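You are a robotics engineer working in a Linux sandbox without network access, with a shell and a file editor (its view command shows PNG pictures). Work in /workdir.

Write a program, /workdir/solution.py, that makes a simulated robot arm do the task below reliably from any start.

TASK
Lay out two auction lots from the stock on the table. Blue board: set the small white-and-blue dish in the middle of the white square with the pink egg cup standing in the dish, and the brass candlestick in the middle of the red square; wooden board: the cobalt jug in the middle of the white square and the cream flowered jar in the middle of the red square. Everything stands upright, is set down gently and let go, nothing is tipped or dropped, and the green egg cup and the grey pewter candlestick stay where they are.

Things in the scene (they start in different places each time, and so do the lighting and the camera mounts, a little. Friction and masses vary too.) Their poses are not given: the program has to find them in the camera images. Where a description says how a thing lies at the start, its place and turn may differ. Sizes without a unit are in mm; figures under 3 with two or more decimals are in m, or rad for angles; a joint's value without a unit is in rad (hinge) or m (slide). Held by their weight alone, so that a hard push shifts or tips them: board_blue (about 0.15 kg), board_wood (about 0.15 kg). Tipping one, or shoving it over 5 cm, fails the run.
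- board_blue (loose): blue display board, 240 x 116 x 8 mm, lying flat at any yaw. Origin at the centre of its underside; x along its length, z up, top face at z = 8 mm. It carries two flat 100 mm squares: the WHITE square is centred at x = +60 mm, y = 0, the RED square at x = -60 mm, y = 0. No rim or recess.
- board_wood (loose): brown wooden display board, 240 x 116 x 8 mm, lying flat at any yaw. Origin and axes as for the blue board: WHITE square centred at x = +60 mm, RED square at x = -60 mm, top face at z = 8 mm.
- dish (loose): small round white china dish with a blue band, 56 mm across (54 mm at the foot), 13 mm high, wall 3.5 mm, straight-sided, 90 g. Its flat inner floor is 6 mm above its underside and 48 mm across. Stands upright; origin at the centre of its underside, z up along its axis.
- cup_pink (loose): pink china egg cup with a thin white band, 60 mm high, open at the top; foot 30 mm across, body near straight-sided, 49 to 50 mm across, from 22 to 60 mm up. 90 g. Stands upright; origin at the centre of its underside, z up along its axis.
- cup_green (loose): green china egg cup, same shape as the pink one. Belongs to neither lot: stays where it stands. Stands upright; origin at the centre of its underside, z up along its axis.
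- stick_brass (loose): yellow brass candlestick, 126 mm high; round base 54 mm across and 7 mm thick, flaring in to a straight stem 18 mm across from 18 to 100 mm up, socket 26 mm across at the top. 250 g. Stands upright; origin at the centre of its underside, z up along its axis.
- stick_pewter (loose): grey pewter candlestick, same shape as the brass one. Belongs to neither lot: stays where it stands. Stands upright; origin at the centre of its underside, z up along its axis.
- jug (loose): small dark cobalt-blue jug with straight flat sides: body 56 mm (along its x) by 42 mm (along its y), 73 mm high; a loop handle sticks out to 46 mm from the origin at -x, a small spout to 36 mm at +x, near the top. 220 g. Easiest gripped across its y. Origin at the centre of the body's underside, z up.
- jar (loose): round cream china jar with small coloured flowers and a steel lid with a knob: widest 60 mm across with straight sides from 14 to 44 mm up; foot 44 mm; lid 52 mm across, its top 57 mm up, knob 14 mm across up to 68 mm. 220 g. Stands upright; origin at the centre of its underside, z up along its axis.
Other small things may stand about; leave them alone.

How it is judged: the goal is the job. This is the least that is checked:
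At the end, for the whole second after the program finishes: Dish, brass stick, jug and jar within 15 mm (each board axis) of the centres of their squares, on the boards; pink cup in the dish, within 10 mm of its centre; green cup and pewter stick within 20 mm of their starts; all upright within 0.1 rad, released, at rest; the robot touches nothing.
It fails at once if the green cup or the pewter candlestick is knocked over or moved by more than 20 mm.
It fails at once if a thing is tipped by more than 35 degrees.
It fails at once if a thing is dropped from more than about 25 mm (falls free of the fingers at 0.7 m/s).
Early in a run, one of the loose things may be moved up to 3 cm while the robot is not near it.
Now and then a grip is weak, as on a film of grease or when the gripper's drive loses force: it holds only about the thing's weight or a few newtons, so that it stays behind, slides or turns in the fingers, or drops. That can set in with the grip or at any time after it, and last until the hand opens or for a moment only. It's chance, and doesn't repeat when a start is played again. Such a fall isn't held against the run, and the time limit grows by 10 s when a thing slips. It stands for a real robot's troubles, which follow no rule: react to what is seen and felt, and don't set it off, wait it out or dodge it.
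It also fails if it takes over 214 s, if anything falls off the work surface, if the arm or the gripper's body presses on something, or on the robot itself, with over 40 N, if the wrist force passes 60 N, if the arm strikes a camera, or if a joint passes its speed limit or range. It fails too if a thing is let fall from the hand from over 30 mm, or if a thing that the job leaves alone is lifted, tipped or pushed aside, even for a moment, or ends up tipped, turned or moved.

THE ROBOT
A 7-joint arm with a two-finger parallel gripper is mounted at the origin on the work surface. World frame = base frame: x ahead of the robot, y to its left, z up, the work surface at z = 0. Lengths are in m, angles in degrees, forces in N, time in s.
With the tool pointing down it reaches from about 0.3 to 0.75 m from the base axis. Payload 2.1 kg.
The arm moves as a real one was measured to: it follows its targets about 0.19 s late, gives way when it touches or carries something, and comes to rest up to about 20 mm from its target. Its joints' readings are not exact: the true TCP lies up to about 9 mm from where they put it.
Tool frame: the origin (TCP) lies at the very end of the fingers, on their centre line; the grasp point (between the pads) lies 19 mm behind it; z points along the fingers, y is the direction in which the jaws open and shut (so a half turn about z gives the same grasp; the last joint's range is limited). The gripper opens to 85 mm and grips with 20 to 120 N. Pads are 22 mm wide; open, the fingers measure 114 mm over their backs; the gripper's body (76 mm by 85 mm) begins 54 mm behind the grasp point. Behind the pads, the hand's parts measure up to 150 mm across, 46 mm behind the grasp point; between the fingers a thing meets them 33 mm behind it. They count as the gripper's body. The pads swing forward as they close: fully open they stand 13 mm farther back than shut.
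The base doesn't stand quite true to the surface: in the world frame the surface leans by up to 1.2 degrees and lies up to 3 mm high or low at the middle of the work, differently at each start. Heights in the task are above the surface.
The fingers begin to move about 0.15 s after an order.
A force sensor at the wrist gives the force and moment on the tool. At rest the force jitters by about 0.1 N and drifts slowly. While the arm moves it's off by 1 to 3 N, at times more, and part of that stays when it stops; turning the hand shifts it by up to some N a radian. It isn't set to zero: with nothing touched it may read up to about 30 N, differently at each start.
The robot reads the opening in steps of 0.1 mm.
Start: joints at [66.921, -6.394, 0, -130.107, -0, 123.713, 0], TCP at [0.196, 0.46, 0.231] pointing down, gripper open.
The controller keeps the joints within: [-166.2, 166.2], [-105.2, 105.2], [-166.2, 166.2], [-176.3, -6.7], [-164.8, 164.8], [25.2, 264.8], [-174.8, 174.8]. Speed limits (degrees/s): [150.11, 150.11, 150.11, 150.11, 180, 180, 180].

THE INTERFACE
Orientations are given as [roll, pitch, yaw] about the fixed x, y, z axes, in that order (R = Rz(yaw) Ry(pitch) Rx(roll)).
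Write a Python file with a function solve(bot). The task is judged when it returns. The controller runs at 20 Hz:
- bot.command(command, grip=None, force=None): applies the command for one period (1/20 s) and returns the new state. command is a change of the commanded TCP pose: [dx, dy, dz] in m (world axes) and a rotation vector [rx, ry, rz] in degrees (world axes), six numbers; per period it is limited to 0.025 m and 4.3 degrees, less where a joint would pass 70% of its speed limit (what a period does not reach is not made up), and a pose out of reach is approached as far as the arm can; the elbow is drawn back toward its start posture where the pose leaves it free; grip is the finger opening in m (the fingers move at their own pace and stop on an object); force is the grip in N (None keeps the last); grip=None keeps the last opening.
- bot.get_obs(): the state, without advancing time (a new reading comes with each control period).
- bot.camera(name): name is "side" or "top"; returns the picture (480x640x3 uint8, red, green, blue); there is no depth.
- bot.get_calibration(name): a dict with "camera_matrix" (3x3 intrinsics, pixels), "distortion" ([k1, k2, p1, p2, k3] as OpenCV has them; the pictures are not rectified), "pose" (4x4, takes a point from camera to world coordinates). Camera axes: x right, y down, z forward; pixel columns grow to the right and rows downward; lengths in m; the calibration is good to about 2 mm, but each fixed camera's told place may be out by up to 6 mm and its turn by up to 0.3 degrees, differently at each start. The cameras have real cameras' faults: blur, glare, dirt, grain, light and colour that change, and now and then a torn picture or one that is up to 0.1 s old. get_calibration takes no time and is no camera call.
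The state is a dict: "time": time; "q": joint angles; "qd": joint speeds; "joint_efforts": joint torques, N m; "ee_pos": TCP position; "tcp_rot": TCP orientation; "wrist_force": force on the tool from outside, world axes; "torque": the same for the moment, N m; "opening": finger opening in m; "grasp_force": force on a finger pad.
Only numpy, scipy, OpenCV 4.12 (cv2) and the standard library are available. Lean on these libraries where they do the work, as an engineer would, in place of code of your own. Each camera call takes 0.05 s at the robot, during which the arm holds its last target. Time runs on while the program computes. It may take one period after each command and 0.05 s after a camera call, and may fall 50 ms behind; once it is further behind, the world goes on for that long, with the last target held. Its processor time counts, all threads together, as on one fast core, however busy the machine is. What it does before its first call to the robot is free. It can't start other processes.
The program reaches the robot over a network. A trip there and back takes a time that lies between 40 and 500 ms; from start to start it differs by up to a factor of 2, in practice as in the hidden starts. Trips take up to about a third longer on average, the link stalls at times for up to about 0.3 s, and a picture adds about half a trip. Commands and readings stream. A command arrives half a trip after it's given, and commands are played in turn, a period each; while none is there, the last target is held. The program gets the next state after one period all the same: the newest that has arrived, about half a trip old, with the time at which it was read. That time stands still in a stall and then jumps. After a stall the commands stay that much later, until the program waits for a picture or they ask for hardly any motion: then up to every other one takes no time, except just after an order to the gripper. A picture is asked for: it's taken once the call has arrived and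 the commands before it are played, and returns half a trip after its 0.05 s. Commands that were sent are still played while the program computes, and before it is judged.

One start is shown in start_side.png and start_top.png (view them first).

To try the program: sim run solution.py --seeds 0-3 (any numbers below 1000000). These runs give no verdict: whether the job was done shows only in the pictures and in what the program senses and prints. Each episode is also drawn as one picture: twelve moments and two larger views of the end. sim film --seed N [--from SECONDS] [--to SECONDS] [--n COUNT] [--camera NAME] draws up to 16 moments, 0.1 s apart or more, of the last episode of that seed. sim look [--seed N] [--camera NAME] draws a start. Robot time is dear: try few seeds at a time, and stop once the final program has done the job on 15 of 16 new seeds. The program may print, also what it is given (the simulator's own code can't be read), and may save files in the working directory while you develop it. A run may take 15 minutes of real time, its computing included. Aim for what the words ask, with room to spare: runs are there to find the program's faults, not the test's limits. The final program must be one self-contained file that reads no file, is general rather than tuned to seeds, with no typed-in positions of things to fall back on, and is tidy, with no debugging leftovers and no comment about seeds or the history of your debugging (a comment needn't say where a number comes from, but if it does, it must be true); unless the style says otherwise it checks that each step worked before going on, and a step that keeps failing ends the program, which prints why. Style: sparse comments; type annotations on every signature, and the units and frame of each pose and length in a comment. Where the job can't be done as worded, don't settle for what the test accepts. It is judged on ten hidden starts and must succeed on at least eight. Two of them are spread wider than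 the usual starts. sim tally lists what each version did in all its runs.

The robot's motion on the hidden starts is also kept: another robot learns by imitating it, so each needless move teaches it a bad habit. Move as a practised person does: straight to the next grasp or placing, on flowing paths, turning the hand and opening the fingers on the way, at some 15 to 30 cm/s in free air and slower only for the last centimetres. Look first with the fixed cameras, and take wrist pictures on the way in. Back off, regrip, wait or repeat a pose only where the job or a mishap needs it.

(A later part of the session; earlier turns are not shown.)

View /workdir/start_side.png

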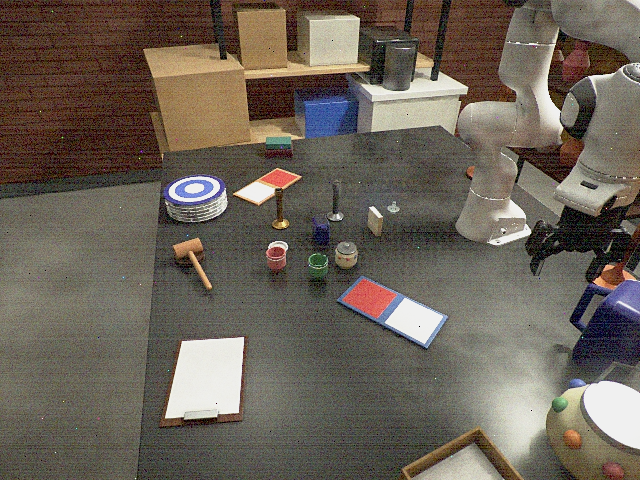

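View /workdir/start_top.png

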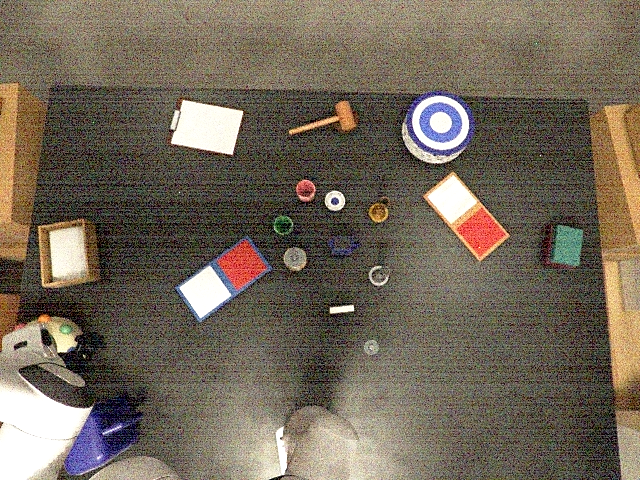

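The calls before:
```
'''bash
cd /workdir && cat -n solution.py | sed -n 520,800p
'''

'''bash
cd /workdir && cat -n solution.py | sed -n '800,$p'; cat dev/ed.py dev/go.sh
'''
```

```text
   520	                if other in drawings and other != name:
   521	                    covers = (name in SQUARES or HEIGHT[other] > HEIGHT[name] if camera == "top" or name in SQUARES
   522	                              or name == "dish" or other == "dish" else np.linalg.norm(self.xy(other) - eye) < distance)
   523	                    (front if covers else behind).extend(drawings[other])
   524	            if self.track(picture, name, behind, front, reach, least):
   525	                seen.add(name)
   526	                drawings[name] = self.drawn(camera, name)
   527	        self.align_boards()
   528	        return seen
   529	
   530	    def anchor(self, camera: str, name: str, x: Array) -> tuple[Array, float]:
   531	        """A point on the thing's axis in px, and its height above the table."""
   532	        xy = x[SPOT[name]]
   533	        height = self.support(name, self.xy(name)) + HEIGHT[name] * (1 if name in SQUARES else 0.5)
   534	        return self.project(camera, np.r_[xy, self.table(xy, x) + height], x)[0], height
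   535	
   536	    def recall(self, picture: Picture, name: str, front: list[Patch], reach: int) -> Array | None:
   537	        """The anchor (px) of an untouched thing, found by how it looked at first."""
   538	        if name not in self.first_look:
   539	            return None
   540	        earlier, outline, pixel = self.first_look[name][picture.camera]
   541	        match = picture.match(outline, reach, front=front, earlier=earlier)
   542	        return pixel + match.shift if match.score > 0.5 and match.visible > 0.35 else None
   543	
   544	    def track(self, picture: Picture, name: str, behind: list[Patch], front: list[Patch], reach: int,
   545	              least: float) -> bool:
   546	        """Follow a thing by up to `reach` px; true if it is recalled, or matches with at least this score."""
   547	        camera, xy, yaw = picture.camera, self.xy(name), self.yaw[name]
   548	        expected, height = self.anchor(camera, name, self.x)
   549	
   550	        def look(turn: float, px: int) -> Match:
   551	            return picture.match(self.drawn(camera, name, xy, yaw + turn), px, behind, front)
   552	
   553	        pixel = self.recall(picture, name, front, reach)
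   554	        recalled = pixel is not None
   555	        if not recalled:
   556	            pixel, near = expected, look(0, 2)
   557	            if near.visible < 0.2:
   558	                return False
   559	            if near.score < 0.75:
   560	                wide = look(0, reach)
   561	                lost = self.cov[SPOT[name][0], SPOT[name][0]] > 0.02 ** 2
   562	                farthest = np.inf if lost else 0.04 if name in SQUARES or name in self.first_look else 0.022
   563	                distance = np.linalg.norm(self.unproject(camera, expected + wide.shift, height)[0] - xy)
   564	                if distance < farthest and wide.score > max(least if lost else 0.4, 1.2 * near.score):
   565	                    pixel = expected + wide.shift
   566	        shifted = np.linalg.norm(pixel - expected) > 1.5
   567	        if shifted:
   568	            xy = self.unproject(camera, pixel, height)[0]
   569	        elif recalled and camera == "side":
   570	            return True
   571	        else:
   572	            pixel = expected
   573	        step = np.radians(8)
   574	        count = 3 if shifted and (name == "jug" or name in SQUARES) else 1 if name == "jug" else 0
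   575	        tries = [look(i * step, 3) for i in range(-count, count + 1)]
   576	        best = int(np.argmax([t.score for t in tries]))
   577	        match = tries[best]
   578	        if match.visible < 0.35 or match.score < (0.45 if recalled else least):
   579	            if not (recalled and shifted):
   580	                return recalled
   581	            match = Match(0.5, np.zeros(2), 0.6)
   582	        elif match.visible > 0.7 and (camera == "top" or shifted):
   583	            between = vertex(*(t.score for t in tries[best - 1:best + 2])) if 0 < best < 2 * count else 0
   584	            yaw += (best - count + between) * step
   585	        update = (lambda x: self.anchor(camera, name, x)[0], CAMERA[camera] + SURFACE + SPOT[name],
   586	                  pixel + match.shift, 0.2 / (min(match.score, 0.7) * match.visible))
   587	        if not self.fuse(*update, 4):
   588	            if not shifted or match.visible < 0.5 and not recalled:
   589	                return recalled
   590	            self.put(name, xy)
   591	            self.fuse(*update, np.inf)
   592	            if name in SQUARES:
   593	                self.drag_other_half(name, yaw)
   594	        self.yaw[name] = yaw
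   595	        return True
   596	
   597	    def survey(self, pictures: Sequence[Picture], q: Array, opening: float) -> None:
   598	        """Find everything in a top and a side picture."""
   599	        self.standing, self.first_look, self.clutter = [], {}, np.zeros((0, 2))
   600	        self.find_boards(pictures[0])
   601	        if not self.standing:
   602	            return
   603	        for picture in pictures:
   604	            self.see_things(picture, q, opening, SQUARES, 9)
   605	        self.find_stock(pictures, STOCK, 0.5)
   606	        for picture in pictures:
   607	            self.see_things(picture, q, opening, STOCK, 4)
   608	        self.find_clutter(pictures[0])
   609	        for name in set(STOCK) & set(self.standing):
   610	            self.first_look[name] = {p.camera: (p, self.drawn(p.camera, name), self.anchor(p.camera, name, self.x)[0])
   611	                                     for p in pictures}
   612	
   613	
   614	# ---------------------------------------------------------------- planning
   615	
   616	class Item(NamedTuple):
   617	    goal: str  # what it is centred on
   618	    mass: float  # kg
   619	    width: float  # m between the pads
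   620	    tips: tuple[float, ...]  # m from its underside up to the finger tips, best first
   621	    outline: tuple[float, float, float]  # half length, half width and rounding: m, tool frame
   622	
   623	
   624	ITEMS = {  # in order of preference
   625	    "brass stick": Item("blue red", 0.25, 0.026, (0.092,), (0, 0, 0.027)),
   626	    "jug": Item("wood white", 0.22, 0.042, (0.040, 0.052), (0.046, 0.021, 0)),
   627	    "jar": Item("wood red", 0.22, 0.060, (0.023, 0.031), (0, 0, 0.032)),
   628	    "dish": Item("blue white", 0.09, 0.056, (0.002,), (0, 0, 0.028)),
   629	    "pink cup": Item("dish", 0.09, 0.050, (0.030, 0.042), (0, 0, 0.026)),
   630	}
   631	CUP_POSTS, STICK_POSTS = [(0, .026, .060)], [(0, .027, .012), (0, .013, .126)]
   632	POSTS = {  # bounding cylinders: x, radius and top, in m in the thing's own frame
   633	    "dish": [(0, .028, .013)], "pink cup": CUP_POSTS, "green cup": CUP_POSTS, "brass stick": STICK_POSTS,
   634	    "pewter stick": STICK_POSTS, "jar": [(0, .032, .057), (0, .008, .068)],
   635	    "jug": [(-.013, .025, .073), (.013, .025, .073), (-.039, .008, .062)],
   636	}
   637	CLUTTER_HEIGHT = 0.075  # m above the table, assumed
   638	PERIOD = 0.05  # s
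   639	SPEED, ACCELERATION, TURN_SPEED = 0.34, 0.9, np.radians(78)  # peaks: m/s, m/s^2, rad/s
   640	HEADROOM = 0.025  # m above obstacles, world z
   641	CREEP = 0.02  # m/s
   642	LANDING = 0.012  # m, height from which a thing is lowered at creep speed
   643	
   644	
   645	def posts(scene: Scene, without: Sequence[str] = (), clutter: bool = True) -> Array:
   646	    """Obstacles as rows of world x, y, radius, world z of the top."""
   647	    rows = [(*xy, 0.008, scene.table(xy, scene.x) + CLUTTER_HEIGHT) for xy in scene.clutter if clutter]
   648	    for name in set(scene.standing) & set(STOCK) - set(without):
   649	        (x, y, z), yaw = scene.base(name), scene.yaw[name]
   650	        rows += [(x + d * np.cos(yaw), y + d * np.sin(yaw), r, z + top) for d, r, top in POSTS[name]]
   651	    return np.array(rows).reshape(-1, 4)
   652	
   653	
   654	def board_posts(scene: Scene) -> Array:
   655	    """The boards as obstacles, in the form of `posts`."""
   656	    grid = np.array([(x, y, 0.008, 1) for x in np.linspace(-.048, .048, 6) for y in np.linspace(-.046, .046, 6)])
   657	    tops = np.vstack([grid @ pose(scene.base(s), (0, 0, scene.yaw[s]))[:3].T for s in SQUARES])
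   658	    return np.insert(tops, 2, 0.014, axis=1)
   659	
   660	
   661	def hand_slabs(opening: float) -> Array:
   662	    """The hand as rows of half x, half y (tool frame), rounding, and the underside's height above the TCP."""
   663	    y, back = opening / 2, tip_setback(opening)
   664	    return np.array([(.011, y + .0145, 0, back), (.019, y + .022, 0, back + .036),
   665	                     (.015, max(y + .033, .066), 0, back + .045), (.018, .023, .020, .073)])
   666	
   667	
   668	def gaps(poses: Array, slabs: Array, obstacles: Array) -> Array:
   669	    """Horizontal distances [pose, slab, obstacle]; poses are rows of world x, y, z, yaw of the TCP."""
   670	    d = obstacles[None, :, :2] - poses[:, None, :2]
   671	    c, s = np.cos(poses[:, 3:]), np.sin(poses[:, 3:])
   672	    u = abs(c * d[..., 0] + s * d[..., 1])[:, None] - slabs[:, :1]
   673	    v = abs(c * d[..., 1] - s * d[..., 0])[:, None] - slabs[:, 1:2]
   674	    return np.hypot(np.maximum(u, 0), np.maximum(v, 0)) - slabs[:, 2:3] - obstacles[:, 2]
   675	
   676	
   677	def clearance(poses: Array, slabs: Array, obstacles: Array) -> Array:
   678	    """Least distance to an obstacle on the way straight down to each pose (world x, y, z, yaw)."""
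   679	    above = poses[:, 2, None, None] + slabs[:, 3:] - obstacles[:, 3] - 0.004
   680	    return np.maximum(gaps(poses, slabs, obstacles), above).min((1, 2), initial=0.1)
   681	
   682	
   683	def safe_height(poses: Array, slabs: Array, obstacles: Array, margin: Array | float) -> Array:
   684	    """World z at which the TCP clears all that is within `margin` of the hand, for each pose."""
   685	    near = gaps(poses, slabs, obstacles) < np.reshape(margin, (-1, 1, 1))
   686	    return np.where(near, obstacles[:, 3] - slabs[:, 3:] + HEADROOM, -1).max((1, 2), initial=-1)
   687	
   688	
   689	def ease(t: Array) -> Array:
   690	    """Minimum-jerk progress."""
   691	    t = np.clip(t, 0, 1)
   692	    return t ** 3 * (10 - 15 * t + 6 * t * t)
   693	
   694	
   695	def unease(s: Array) -> Array:
   696	    t = np.linspace(0, 1, 101)
   697	    return np.interp(s, ease(t), t)
   698	
   699	
   700	def duration(distance: float, speed: float = SPEED, turn: float = 0.0) -> float:
   701	    """Seconds for an eased move."""
   702	    return max(1.875 * distance / speed, np.sqrt(5.8 * distance / ACCELERATION), 1.875 * abs(turn) / TURN_SPEED, PERIOD)
   703	
   704	
   705	def route(start: Array, goal: Array, slabs: Array, obstacles: Array, floor: float, margin: float) -> Array:
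   706	    """One pose per period (world x, y, z, yaw): rise, cross and descend, blended as far as obstacles allow.
   707	
   708	    The TCP crosses above the world z `floor`, and over all that comes within `margin` (m) of the hand.
   709	    """
   710	    move = goal - start
   711	    normal = np.array([-move[1], move[0], 0, 0])
   712	
   713	    def track(s: Array, bow: float) -> Array:
   714	        return start + np.outer(s, move) + np.outer(4 * bow * s * (1 - s), normal)
   715	
   716	    s, options = ease(np.linspace(0, 1, 41)), []
   717	    sweep = np.hypot(*move[:2]) + 0.07 * abs(move[3])
   718	    to_end = np.minimum(s, 1 - s) * sweep
   719	    for bow in (0, -0.12, 0.12, -0.25, 0.25):
   720	        poses = track(s, bow)
   721	        radius = np.hypot(poses[:, 0], poses[:, 1])
   722	        if bow and (radius.min() < min(0.36, *radius[[0, -1]]) or radius.max() > max(0.72, *radius[[0, -1]])):
   723	            continue
   724	        need = np.maximum(safe_height(poses, slabs, obstacles, np.minimum(margin, 0.012 + 0.6 * to_end)),
   725	                          floor - np.maximum(0.012 - 0.5 * to_end, 0))
   726	        need[to_end < 0.0015] = -1
   727	        length = np.linalg.norm(np.diff(poses[:, :2], axis=0), axis=1).sum()
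   728	        options.append((length + 2 * max(need.max(), start[2], goal[2]), bow, need, length))
   729	    _, bow, need, length = min(options, key=lambda o: o[0])
   730	    cruise = max(need.max(), start[2], goal[2])
   731	    rise, fall = cruise - start[2] + 1e-9, cruise - goal[2] + 1e-9
   732	    t_cross = duration(length, turn=move[3])
   733	    t_rise, t_fall = duration(rise, 0.25), max(duration(fall, 0.18), min(0.6 * t_cross, 4 * np.sqrt(fall)))
   734	    times = np.linspace(0, t_cross, len(s))
   735	    cross_at = max(0.0, (t_rise * unease((need - start[2]) / rise) - times).max())
   736	    low = need > goal[2]
   737	    fall_at = (cross_at + times - t_fall * unease((cruise - need) / fall))[low].max(initial=0)
   738	    fall_at = max(fall_at, cross_at + t_cross - t_fall, t_rise)
   739	    t = np.arange(PERIOD, fall_at + t_fall + PERIOD, PERIOD)
   740	    path = track(ease((t - cross_at) / t_cross), bow)
   741	    path[:, 2] = start[2] + rise * ease(t / t_rise) - fall * ease((t - fall_at) / t_fall)
   742	    return path
   743	
   744	
   745	def line(start: Array, goal: Array, speed: float) -> Array:
   746	    """One pose per period (x, y, z, yaw) on an eased straight move."""
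   747	    total = duration(np.linalg.norm((goal - start)[:3]), speed, goal[3] - start[3])
   748	    return start + np.outer(ease(np.arange(PERIOD, total + PERIOD, PERIOD) / total), goal - start)
   749	
   750	
   751	def wrist_angle(poses: Array) -> Array:
   752	    """Roughly the last joint's angle at each pose (world x, y, z, yaw)."""
   753	    return np.arctan2(poses[:, 1], poses[:, 0]) - poses[:, 3]
   754	
   755	
   756	def turn_cost(poses: Array, yaw: float) -> Array:
   757	    """Cost of turning from a world yaw to each pose (world x, y, z, yaw)."""
   758	    wrist = abs(wrist_angle(poses))
   759	    return 0.035 * abs(poses[:, 3] - yaw) + 0.05 * np.maximum(wrist - 1.6, 0) + 1e6 * (wrist > 2.6)
   760	
   761	
   762	def risk(room: Array | float) -> Array:
   763	    """Cost of passing with this much room (m)."""
   764	    return np.exp(-np.asarray(room) / 0.004)
   765	
   766	
   767	class Grasp(NamedTuple):
   768	    name: str
   769	    pose: Array  # world x, y, z, yaw of the TCP
   770	    opening: float  # m
   771	    room: float  # m to the nearest neighbour
   772	    cost: float
   773	
   774	
   775	def plan_grasp(scene: Scene, name: str, yaw: float) -> Grasp:
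   776	    """The best grasp for a hand that now has this world yaw."""
   777	    item, base, options = ITEMS[name], scene.base(name), []
   778	    known = np.vstack([posts(scene, [name], clutter=False), board_posts(scene)])
   779	    known = known[known[:, 3] > base[2] + 0.002]
   780	    everything = posts(scene, [name])
   781	    yaws = (scene.yaw[name] + np.pi * np.arange(-4, 5)) if name == "jug" else yaw + np.radians(np.arange(-180, 180, 5))
   782	    for depth, tips in enumerate(item.tips):
   783	        poses = np.c_[np.tile(base + (0, 0, tips - tip_setback(item.width)), (len(yaws), 1)), yaws]
   784	        for gap in (0.016, 0.0125, 0.009, 0.006):
   785	            opening = min(item.width + 2 * gap, 0.085)
   786	            slabs = hand_slabs(opening)
   787	            room = clearance(poses, slabs, known)
   788	            cost = (2 * risk(room) + 0.1 * risk(clearance(poses, slabs, everything)) + risk((opening - item.width) / 2)
   789	                    + 0.1 * depth + turn_cost(poses, yaw))
   790	            i = np.argmin(cost)
   791	            options.append(Grasp(name, poses[i], opening, room[i], cost[i]))
   792	    return min(options, key=lambda g: g.cost)
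   793	
   794	
   795	def tool_pose(p: Array) -> Array:
   796	    """4x4 pose of a downward tool from its x, y, z, yaw."""
   797	    return pose(p[:3], (0, 0, p[3])) @ np.diag([1.0, -1, -1, 1])
   798	
   799	
   800	# ---------------------------------------------------------------- moving
```

```text
   800	# ---------------------------------------------------------------- moving
   801	
   802	STIFFNESS = np.diag([750.0] * 3 + [15.0] * 3)  # as modelled at the flange, world axes: N/m and N m/rad
   803	JOINT_STIFFNESS = np.diag([40.0, 30, 25, 35, 25, 10])  # N m/rad
   804	STICTION = np.array([0.6, 1.3, 1.2, 0.7, 0.75, 0.5])  # N m
   805	TRIM_LIMIT = np.array([0.02, 0.02, 0.02, 0.06])  # world x, y, z, yaw
   806	SAG, SAG_PER_KG = 0.005, 0.008  # m and m/kg, world z
   807	SWAY = 0.008  # s^2, moving mass over stiffness along world z
   808	GRIP_FORCE = 45.0  # N
   809	SHUT = 0.008  # m, an opening that holds nothing
   810	DRIVEN = [0, 1, 3, 4, 5, 6]  # joint 3 is left to the controller
   811	
   812	
   813	def jacobian(f: list[Array], point: Array) -> Array:
   814	    """Twist of a world point on the hand per turn of each driven joint."""
   815	    axes, origins = np.array([f[i][:3, 2] for i in DRIVEN]), np.array([f[i][:3, 3] for i in DRIVEN])
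   816	    return np.hstack([np.cross(axes, point - origins), axes]).T
   817	
   818	
   819	class Arm:
   820	    """Streams poses (x, y, z, yaw of the TCP, as the joints read it), making up for stiction and sag."""
   821	
   822	    def __init__(self, bot: Any) -> None:
   823	        self.bot, self.obs = bot, bot.get_obs()
   824	        self.target = np.r_[self.obs["ee_pos"], np.radians(self.obs["tcp_rot"][2])]
   825	        self.sent = tool_pose(self.target)
   826	        self.trim = np.zeros(4)  # added to the target: world x, y, z, yaw
   827	        self.drag = np.zeros(6)  # -1 to 1: the way each driven joint last turned
   828	        self.history = [np.r_[self.target, self.trim]] * 40
   829	        self.forces = [np.array(self.obs["wrist_force"])] * 40
   830	        self.grip, self.load = 0.085, 0.0  # ordered opening, kg held
   831	        self.lag = self.least_lag = 8  # periods from a command to the reading that shows it
   832	
   833	    @property
   834	    def q(self) -> Array:
   835	        return np.radians(self.obs["q"])
   836	
   837	    @property
   838	    def force(self) -> Array:
   839	        """N, world axes."""
   840	        return np.mean(self.forces[-2:], 0)
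   841	
   842	    def error(self, wanted: Array) -> Array:
   843	        """Wanted minus read x, y, z, yaw, world axes."""
   844	        turn = wanted[3] - np.radians(self.obs["tcp_rot"][2])
   845	        return np.r_[wanted[:3] - self.obs["ee_pos"], (turn + np.pi) % (2 * np.pi) - np.pi]
   846	
   847	    def adjust(self) -> None:
   848	        """Trim away what is left of the tracking error, along axes that are nearly still."""
   849	        history = np.array(self.history)
   850	        lags = np.arange(self.least_lag - 2, self.least_lag + 10)
   851	        distances = np.linalg.norm(history[-lags, :3] - self.obs["ee_pos"], axis=1)
   852	        if np.ptp(distances) > 0.02:
   853	            self.lag = int(lags[np.argmin(distances)])
   854	        past = history[-self.lag - 4:-self.lag + 4 or None]
   855	        travel = np.ptp(history[-self.lag - 6:-self.lag + 4 or None, :4], axis=0)
   856	        travel[:2] = np.hypot(*travel[:2])
   857	        calm = 1 / (1 + (travel / (0.004, 0.004, 0.002, 0.02)) ** 2)
   858	        calm[2] /= 1 + (travel[0] / 0.015) ** 2
   859	        under_way = self.trim - past[:, 4:].mean(0)
   860	        trim = self.trim + 0.25 * calm * (self.error(past[:, :4].mean(0)) - under_way)
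   861	        self.trim = np.clip(trim * (0.9 if travel[0] > 0.04 else 1), -TRIM_LIMIT, TRIM_LIMIT)
   862	
   863	    def step(self, target: Array, free: bool = True) -> None:
   864	        """Send one period's command. Corrections are frozen unless the hand is `free` of contact."""
   865	        f = frames(self.q)
   866	        tip, flange = jacobian(f, f[7][:3, 3]), jacobian(f, (f[7] @ COLLAR)[:3, 3])
   867	        sway = 0.0
   868	        if free:
   869	            move = target - self.target
   870	            self.drag = np.clip(self.drag + np.linalg.solve(tip, np.r_[move[:3], 0, 0, move[3]]) / 0.004, -1, 1)
   871	            self.adjust()
   872	            sway = SWAY * np.clip((move[2] - self.history[-1][2] + self.history[-2][2]) / PERIOD ** 2, -1, 1)
   873	        lead = tip @ np.linalg.solve(flange.T @ STIFFNESS @ flange + JOINT_STIFFNESS, STICTION * self.drag)
   874	        wanted = tool_pose(target + self.trim + (0, 0, SAG + SAG_PER_KG * self.load + sway, 0))
   875	        shift = wanted[:3, 3] + lead[:3] - self.sent[:3, 3]
   876	        turn = (Rotation.from_rotvec(lead[3:]) * Rotation.from_matrix(wanted[:3, :3] @ self.sent[:3, :3].T)).as_rotvec()
   877	        shift *= min(1, 0.024 / (np.linalg.norm(shift) + 1e-12))
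   878	        turn *= min(1, np.radians(4.2) / (np.linalg.norm(turn) + 1e-12))
   879	        self.sent = pose(self.sent[:3, 3] + shift, turn) @ pose(-self.sent[:3, 3]) @ self.sent
   880	        self.obs = self.bot.command([*shift, *np.degrees(turn)], grip=self.grip, force=GRIP_FORCE)
   881	        self.target = target
   882	        self.history = self.history[1:] + [np.r_[target, self.trim]]
   883	        self.forces = self.forces[1:] + [np.array(self.obs["wrist_force"])]
   884	
   885	    def settle(self, sideways: float, vertical: float, seconds: float) -> None:
   886	        """Hold until the TCP is this near its target (m, world axes), or the time is up."""
   887	        for _ in range(round(seconds / PERIOD)):
   888	            error = self.error(self.target)
   889	            if np.hypot(*error[:2]) < sideways and abs(error[2]) < vertical:
   890	                return
   891	            self.step(self.target)
   892	
   893	    def image(self, camera: str) -> Array:
   894	        before = self.obs["time"]
   895	        image = self.bot.camera(camera)
   896	        self.obs = self.bot.get_obs()
   897	        self.lag = self.least_lag
   898	        waited = min(round((self.obs["time"] - before) / PERIOD), 20)
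   899	        self.history = self.history[waited:] + self.history[-1:] * waited
   900	        self.forces = self.forces[waited:] + [np.array(self.obs["wrist_force"])] * waited
   901	        return image
   902	
   903	
   904	# ---------------------------------------------------------------- the job
   905	
   906	class Mishap(Exception):
   907	    """A step went wrong and can be tried again."""
   908	
   909	
   910	class Bump(Mishap):
   911	    """The wrist felt a force where none was expected."""
   912	
   913	
   914	class Job:
   915	    def __init__(self, bot: Any) -> None:
   916	        self.arm = Arm(bot)
   917	        self.scene = Scene({camera: bot.get_calibration(camera) for camera in CAMERA})
   918	        self.lookout = self.arm.target.copy()  # a pose that hides nothing: world x, y, z, yaw
   919	        self.attempts, self.bad_grips = dict.fromkeys(ITEMS, 0), dict.fromkeys(ITEMS, 0)
   920	        self.unseen: set[str] = set()  # let go, and not seen since
   921	        self.held: str | None = None
   922	        self.held_yaw = 0.0  # of the held thing, relative to the hand
   923	        self.last_held = np.zeros(2)  # world x, y where the fingers last had it
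   924	        self.feeble = 0  # periods for which the pads have pressed weakly on the held thing
   925	        self.calibrated: set[str] = set()  # cameras that have seen the wrist
   926	        self.free_force = self.arm.force  # N, world axes, with nothing touched
   927	
   928	    # ---- looking
   929	
   930	    def steady_pictures(self) -> list[Picture]:
   931	        """Top and side pictures, each the mean of two. Their timing also gives the link's delay."""
   932	        stacks, times = {camera: [] for camera in CAMERA}, []
   933	        for _ in range(2):
   934	            for camera, stack in stacks.items():
   935	                stack.append(self.arm.image(camera))
   936	                times.append(self.arm.obs["time"])
   937	        trip = (np.median(np.diff(times)) - PERIOD) / 1.5
   938	        self.arm.least_lag = int(np.clip(round((trip + 0.19) / PERIOD), 6, 18))
   939	        return [Picture(camera, np.uint8(np.mean(stack, 0))) for camera, stack in stacks.items()]
   940	
   941	    def look(self, cameras: Sequence[str], names: Iterable[str] = NAMES, still: bool = True,
   942	             least: float = 0.25) -> set[str]:
   943	        """Update the named things, and with the arm still, the calibration too."""
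   944	        shots = [(camera, self.arm.image(camera), self.arm.q, self.arm.obs["opening"]) for camera in cameras]
   945	        seen = set()
   946	        for camera, image, q, opening in shots:
   947	            picture = Picture(camera, image)
   948	            if still and self.scene.see_wrist(picture, q, opening):
   949	                self.calibrated.add(camera)
   950	            seen |= self.scene.see_things(picture, q, opening, names, least=least)
   951	        self.unseen -= seen
   952	        return seen
   953	
   954	    def survey(self) -> None:
   955	        for _ in range(3):
   956	            pictures = self.steady_pictures()
   957	            self.scene.survey(pictures, self.arm.q, self.arm.obs["opening"])
   958	            missing = [name for name in NAMES if name not in self.scene.standing]
   959	            if not missing:
   960	                return
   961	        raise Failure(f"cannot find: {', '.join(missing)}")
   962	
   963	    def search(self, name: str, guesses: Sequence[Array]) -> None:
   964	        """Find a thing that is not where it should be: near the guesses (world x, y), or else anywhere."""
   965	        scene = self.scene
   966	        for xy in guesses:
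   967	            scene.put(name, xy)
   968	            if name in self.look(["side"], [name], still=False, least=0.6):
   969	                return
   970	        if name in scene.standing:
   971	            scene.standing.remove(name)
   972	        self.rise(0.17)
   973	        self.travel(self.lookout, self.arm.grip)
   974	        for _ in range(2):
   975	            scene.find_stock(self.steady_pictures(), [name], 0.7)
   976	            if name in self.look(["top", "side"], still=False):
   977	                return
   978	        raise Failure(f"the {name} has toppled or is out of reach")
   979	
   980	    # ---- moving in the world frame
   981	
   982	    def reading_error(self, p: Array) -> Array:
   983	        """True minus read x, y, z, yaw of the TCP at about this pose."""
   984	        q, wanted = self.arm.q, tool_pose(p)
   985	        for _ in range(5):
   986	            f = frames(q)
   987	            turn = Rotation.from_matrix(wanted[:3, :3] @ f[7][:3, :3].T).as_rotvec()
   988	            twist = np.r_[p[:3] - f[7][:3, 3], turn]
   989	            q[DRIVEN] += np.clip(np.linalg.lstsq(jacobian(f, f[7][:3, 3]), twist, rcond=0.02)[0], -0.7, 0.7)
   990	        return np.r_[(self.scene.links(q, self.scene.x)[7] - frames(q)[7])[:3, 3], 0]
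   991	
   992	    def here(self) -> Array:
   993	        """World x, y, z, yaw that the TCP has been sent to."""
   994	        return self.arm.target + self.reading_error(self.arm.target)
   995	
   996	    def follow(self, path: Array, limit: float = 12.0, done: Callable[[Array], bool] = lambda p: False) -> None:
   997	        """Play a world path that starts `here`, watching the grip and the force (N), until `done` at a pose."""
   998	        arm, rest = self.arm, self.arm.force
   999	        first, last = self.reading_error(arm.target), self.reading_error(path[-1])
  1000	        for i, p in enumerate(path):
  1001	            arm.step(p - first - (last - first) * (i + 1) / len(path))
  1002	            self.check_grip()
  1003	            if min(np.linalg.norm(arm.force - rest), np.linalg.norm(arm.force - self.free_force)) > limit:
  1004	                arm.step(arm.target - arm.error(arm.target) * (0, 0, 1, 0), free=False)
  1005	                raise Bump("bumped into something")
  1006	            if done(p):
  1007	                return
  1008	
  1009	    def check_grip(self) -> None:
  1010	        if self.held:
  1011	            self.feeble += self.arm.obs["grasp_force"] < 0.55 * GRIP_FORCE
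  1012	            if self.arm.obs["opening"] > ITEMS[self.held].width - 0.006:
  1013	                self.last_held = np.array(self.arm.obs["ee_pos"][:2])
  1014	            elif self.arm.obs["opening"] < SHUT:
  1015	                raise Mishap("it slipped out of the fingers")
  1016	
  1017	    def slabs(self, opening: float) -> Array:
  1018	        """The hand and what it holds, in the form of `hand_slabs`."""
  1019	        if not self.held:
  1020	            return hand_slabs(opening)
  1021	        return np.vstack([hand_slabs(opening), (*ITEMS[self.held].outline, -self.scene.x[HOLD[1]])])
  1022	
  1023	    def path_to(self, goal: Array, opening: float) -> Array:
  1024	        """Route from here to a world x, y, z, yaw."""
  1025	        start, slabs = self.here(), self.slabs(opening)
  1026	        floor = max(self.scene.table(p[:2], self.scene.x) for p in (start, goal)) + 0.014 + HEADROOM - slabs[:, 3].min()
  1027	        return route(start, goal, slabs, posts(self.scene), floor, 0.022 if self.held else 0.035)
  1028	
  1029	    def travel(self, goal: Array, opening: float) -> None:
  1030	        """Go to a world x, y, z, yaw with an empty hand, and set the opening once the hand is up."""
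  1031	        path = self.path_to(goal, max(self.arm.grip, opening))
  1032	
  1033	        def set_fingers(p: Array) -> bool:
  1034	            if p[2] > path[:, 2].max() - 0.01:
  1035	                self.arm.grip = opening
  1036	            return False
  1037	
  1038	        self.follow(path, done=set_fingers)
  1039	
  1040	    def rise(self, z: float) -> None:
  1041	        """Straight up to a world z."""
  1042	        start = self.here()
  1043	        if z > start[2]:
  1044	            self.follow(line(start, np.r_[start[:2], z, start[3]], 0.2), limit=40)
  1045	
  1046	    # ---- picking and placing
  1047	
  1048	    def hover(self, grasp: Grasp) -> Array:
  1049	        """World x, y, z, yaw above a grasp, clear of the thing and its neighbours."""
  1050	        p = grasp.pose.copy()
  1051	        p[2] = safe_height(p[None], hand_slabs(grasp.opening), posts(self.scene), 0.03)[0]
  1052	        return p
  1053	
  1054	    def pick(self, grasp: Grasp) -> None:
  1055	        arm, scene, name = self.arm, self.scene, grasp.name
  1056	        self.travel(self.hover(grasp), grasp.opening)
  1057	        if self.calibrated == set(CAMERA):
  1058	            self.look(["side"], still=False)
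  1059	        else:
  1060	            arm.settle(0.004, 0.006, 0.4)
  1061	            self.look(["top", "side"])
  1062	        self.free_force = arm.force
  1063	        grasp = plan_grasp(scene, name, grasp.pose[3])
  1064	        if grasp.room < 0.001:
  1065	            raise Mishap("no room for the fingers")
  1066	        start = self.here()
  1067	        arm.grip = grasp.opening
  1068	        if np.hypot(*(grasp.pose - start)[:2]) > 0.012 or abs(grasp.pose[3] - start[3]) > 0.2:
  1069	            self.travel(self.hover(grasp), grasp.opening)
  1070	            start = self.here()
  1071	        path = line(start, grasp.pose, 0.14)
  1072	        across = ease(np.arange(1, len(path) + 1) / min(7, len(path)))
  1073	        path[:, [0, 1, 3]] = (start + np.outer(across, grasp.pose - start))[:, [0, 1, 3]]
  1074	        self.follow(path, limit=7)
  1075	        arm.settle(0.0025, 0.0015 if name == "dish" else 0.005, 1.2)
  1076	        self.close(name)
  1077	
  1078	    def squeeze(self) -> bool:
  1079	        """Close the fingers, looking at the boards meanwhile; true if they press firmly."""
  1080	        arm = self.arm
  1081	        arm.grip = 0.0
  1082	        arm.step(arm.target, free=False)
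  1083	        self.look(["top"], [n for n in NAMES if n in SQUARES or n in self.unseen])
  1084	        for _ in range(arm.least_lag + 14):
  1085	            before = arm.obs
  1086	            arm.step(arm.target, free=False)
  1087	            stopped = arm.obs["time"] > before["time"] and before["opening"] - arm.obs["opening"] < 0.002
  1088	            if stopped and arm.obs["grasp_force"] > GRIP_FORCE / 2:
  1089	                return True
  1090	        return False
  1091	
  1092	    def spread(self, opening: float) -> None:
  1093	        """Open the fingers and wait for them."""
  1094	        self.arm.grip = opening
  1095	        for _ in range(40):
  1096	            if self.arm.obs["opening"] > opening - 0.008:
  1097	                return
  1098	            self.arm.step(self.arm.target, free=False)
  1099	        raise Failure("the fingers do not open")
  1100	
  1101	    def close(self, name: str) -> None:
  1102	        arm, scene, opening = self.arm, self.scene, self.arm.grip
  1103	        scene.standing.remove(name)
  1104	        scene.first_look.pop(name, None)
  1105	        firm = self.squeeze()
  1106	        if not firm and arm.obs["opening"] > SHUT:
  1107	            print(f"{name}: weak grip, gripping again")
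  1108	            self.spread(opening)
  1109	            firm = self.squeeze()
  1110	        if not firm or abs(arm.obs["opening"] - ITEMS[name].width) > 0.005:
  1111	            scene.standing.append(name)
  1112	            self.bad_grips[name] += 1
  1113	            self.calibrated.clear()
  1114	            raise Mishap(f"bad grip, {1000 * arm.obs['opening']:.0f} mm at {arm.obs['grasp_force']:.0f} N")
  1115	        q, support = arm.q, scene.support(name, scene.xy(name))
  1116	
  1117	        def in_hand(x: Array) -> Array:
  1118	            xy = x[SPOT[name]]
  1119	            return np.linalg.solve(scene.links(q, x)[7], np.r_[xy, scene.table(xy, x) + support, 1])[[0, 2]]
  1120	
  1121	        scene.assign(HOLD, in_hand, SURFACE + JOINTS + SPOT[name], 0.0008)
  1122	        self.held, self.held_yaw = name, np.pi * round((scene.yaw[name] - arm.target[3]) / np.pi)
  1123	        self.feeble, arm.load = 0, ITEMS[name].mass
  1124	
  1125	    def plan_place(self, name: str) -> tuple[Array, float]:
  1126	        """World x, y, z, yaw of the TCP when the held thing stands on its goal, and the opening to let go with."""
  1127	        scene, item, yaw = self.scene, ITEMS[name], self.arm.target[3]
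  1128	        opening, yaws = min(item.width + 0.024, 0.085), yaw + np.radians(np.arange(-180, 180, 5))
  1129	        out, down = scene.x[HOLD]
  1130	        poses = np.c_[scene.base(name, scene.xy(item.goal)) + np.c_[-out * np.cos(yaws), -out * np.sin(yaws),
  1131	                                                                   np.full(len(yaws), down)], yaws]
  1132	        room = clearance(poses, self.slabs(opening), posts(scene, [item.goal], clutter=False))
  1133	        cost = 2 * risk(room - 0.006) + 0.1 * risk(clearance(poses, hand_slabs(opening), posts(scene, [item.goal])))
  1134	        i = np.argmin(cost + turn_cost(poses, yaw))
  1135	        if room[i] < 0:
  1136	            raise Failure(f"no room to set the {name} down")
  1137	        return poses[i], opening
  1138	
  1139	    def place(self, name: str) -> None:
  1140	        """Carry the held thing to its goal, or put it back if the grip weakens as it is lifted."""
  1141	        origin, (goal, opening) = self.here(), self.plan_place(name)
  1142	
  1143	        def apart(a: Array, b: Array) -> float:
  1144	            return float(np.hypot(*(a - b)[:2]))
  1145	
  1146	        def done(p: Array) -> bool:
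  1147	            if self.feeble >= 2:
  1148	                return apart(p, origin) < 0.02 or apart(p, goal) < 0.001 and p[2] < goal[2] + 3 * LANDING
  1149	            return apart(p, goal) < 0.0005 and abs(p[2] - goal[2] - LANDING) < 0.0015
  1150	
  1151	        for _ in range(3):
  1152	            try:
  1153	                self.follow(self.path_to(goal + (0, 0, LANDING, 0), ITEMS[name].width), done=done)
  1154	                break
  1155	            except Bump:
  1156	                if apart(self.here(), goal) < 0.005:  # it hangs lower than it was gripped
  1157	                    break
  1158	                self.rise(self.here()[2] + 0.04)
  1159	        else:
  1160	            raise Failure(f"the way is blocked for the {name}")
  1161	        if apart(self.here(), goal) > 0.005:
  1162	            print(f"{name}: the grip weakened, setting it back down")
  1163	            goal = origin
  1164	            self.follow(line(self.here(), goal + (0, 0, LANDING / 2, 0), 0.12), limit=25)
  1165	        self.touch_down(goal)
  1166	        self.let_go(name, opening)
  1167	
  1168	    def touch_down(self, goal: Array) -> None:
  1169	        """Lower slowly until the held thing bears on what is under it; `goal` is the expected world x, y, z, yaw."""
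  1170	        arm, bearing, patience = self.arm, 0, 20
  1171	        goal = goal - self.reading_error(goal)
  1172	        while arm.target[2] > goal[2] - 0.035:
  1173	            before, height = arm.obs, arm.obs["ee_pos"][2] - goal[2]
  1174	            speed = CREEP
  1175	            if patience and 0.002 < arm.target[2] - goal[2] < 0.007 and np.hypot(*arm.error(goal)[:2]) > 0.0025:
  1176	                speed, patience = CREEP / 6, patience - 1  # not yet centred
  1177	            arm.step(np.r_[goal[:2], arm.target[2] - speed * PERIOD, goal[3]], free=arm.target[2] > goal[2] + 0.001)
  1178	            self.check_grip()
  1179	            if arm.obs["time"] == before["time"]:
  1180	                continue
  1181	            push = arm.forces[-1][2] - np.median(arm.forces[-26:-6], 0)[2]
  1182	            bearing = bearing + 1 if push > 3 and before["ee_pos"][2] - arm.obs["ee_pos"][2] < 0.0005 else 0
  1183	            sliding = height < -0.008  # it stands, and the pads slide down it
  1184	            if sliding or bearing >= 4 and push > 4.5 or height < 0.004 and (push > 4.5 or bearing):
  1185	                return
  1186	        raise Failure(f"felt nothing under the {self.held}")
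  1187	
  1188	    def let_go(self, name: str, opening: float) -> None:
  1189	        arm, scene = self.arm, self.scene
  1190	        q = arm.q
  1191	
  1192	        def underside(x: Array) -> Array:
  1193	            return (scene.links(q, x)[7] @ (x[HOLD[0]], 0, x[HOLD[1]], 1))[:3]
  1194	
  1195	        def height(x: Array) -> Array:
  1196	            return underside(x)[2:] - scene.table(underside(x)[:2], x)
  1197	
  1198	        support = scene.support(name, underside(scene.x)[:2])
  1199	        scene.fuse(height, SURFACE + JOINTS + HOLD, np.array([support]), 0.0012, 3)
  1200	        scene.assign(SPOT[name], lambda x: underside(x)[:2], JOINTS + HOLD, 0.002)
  1201	        scene.yaw[name] = arm.target[3] + self.held_yaw
  1202	        self.held, arm.grip, arm.load = None, opening, 0.0
  1203	        arm.step(np.r_[arm.target[:2], arm.obs["ee_pos"][2] - 0.001, arm.target[3]], free=False)
  1204	        self.look(["top"], [n for n in NAMES if n != name])
  1205	        self.spread(opening)
  1206	        scene.standing.append(name)
  1207	        self.unseen.add(name)
  1208	
  1209	    def recover(self, name: str, origin: Array) -> None:
  1210	        """Get the hand free after a mishap and find the thing, last seen at the world x, y `origin`."""
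  1211	        arm, scene = self.arm, self.scene
  1212	        guesses = [origin]
  1213	        if self.held and arm.obs["opening"] >= SHUT:
  1214	            raise Failure(f"cannot set the {name} down")
  1215	        if self.held:
  1216	            guesses = [self.last_held, origin]
  1217	        self.held, arm.load = None, 0.0
  1218	        if arm.grip == 0:
  1219	            self.spread(min(ITEMS[name].width + 0.024, 0.085))
  1220	        self.rise(scene.base(name, origin)[2] + HEIGHT[name] + 2 * HEADROOM)
  1221	        if self.bad_grips[name] == 2:
  1222	            raise Failure(f"the {name} does not fit the fingers as it should: it may have toppled")
  1223	        self.search(name, guesses)
  1224	
  1225	    # ---- the whole
  1226	
  1227	    def miss(self, name: str) -> float:
  1228	        """Distance from the centre of its goal."""
  1229	        return float(np.linalg.norm(self.scene.xy(name) - self.scene.xy(ITEMS[name].goal)))
  1230	
  1231	    def in_place(self, name: str) -> bool:
  1232	        if name == "pink cup":
  1233	            return self.miss(name) < 0.0085
  1234	        return max(abs(self.scene.offset(ITEMS[name].goal, self.scene.xy(name)))) < 0.0115
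  1235	
  1236	    def remaining(self) -> list[str]:
  1237	        covered = self.miss("pink cup") < 0.02
  1238	        return [n for n in ITEMS if not self.in_place(n) and not (n == "dish" and covered)]
  1239	
  1240	    def next_grasp(self) -> Grasp:
  1241	        todo = self.remaining()
  1242	        grasps = [plan_grasp(self.scene, n, self.arm.target[3]) for n in todo if ITEMS[n].goal not in todo]
  1243	        return next((g for g in grasps if g.room > 0.012), max(grasps, key=lambda g: g.room))
  1244	
  1245	    def confirm(self) -> None:
  1246	        """Draw the hand away and see that what was let go stands there."""
  1247	        top = max(self.scene.base(n)[2] + HEIGHT[n] for n in self.unseen)
  1248	        self.rise(top + 2 * HEADROOM)
  1249	        self.look(["side"], still=False)
  1250	        for name in sorted(self.unseen):
  1251	            self.search(name, [self.scene.xy(name)])
  1252	
  1253	    def run(self) -> None:
  1254	        self.survey()
  1255	        while self.remaining() or self.unseen:
  1256	            if not self.remaining():
  1257	                self.confirm()
  1258	                continue
  1259	            grasp = self.next_grasp()
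  1260	            name = grasp.name
  1261	            if grasp.room < 0.001:
  1262	                raise Failure(f"no room for the fingers around the {name}")
  1263	            if self.attempts[name] == 4:
  1264	                raise Failure(f"the {name} is not in place after four tries")
  1265	            self.attempts[name] += 1
  1266	            try:
  1267	                self.pick(grasp)
  1268	                self.place(name)
  1269	            except Mishap as mishap:
  1270	                print(f"{name}: {mishap}")
  1271	                self.recover(name, self.scene.xy(name))
  1272	        if not self.in_place("dish"):
  1273	            raise Failure("the dish is off the centre of its square")
  1274	
  1275	
  1276	def solve(bot: Any) -> None:
  1277	    job = Job(bot)
  1278	    try:
  1279	        job.run()
  1280	    except (Failure, Mishap) as failure:
  1281	        print(f"Stopped: {failure}")
  1282	    else:
  1283	        print("Done; mm off centre:", ", ".join(f"{name} {1000 * job.miss(name):.0f}" for name in ITEMS))
def rep(*pairs):
    s=open('/workdir/solution.py').read()
    for a,b in pairs:
        assert s.count(a)==1,(s.count(a),a)
        s=s.replace(a,b)
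    open('/workdir/solution.py','w').write(s)
def between(a,b,new):
    s=open('/workdir/solution.py').read();i=s.index(a);j=s.index(b,i)
    open('/workdir/solution.py','w').write(s[:i]+new+s[j:])
cd /workdir; cat solution.py dev/tail.py > dev/logged.py; sim run dev/logged.py --seeds $1
```

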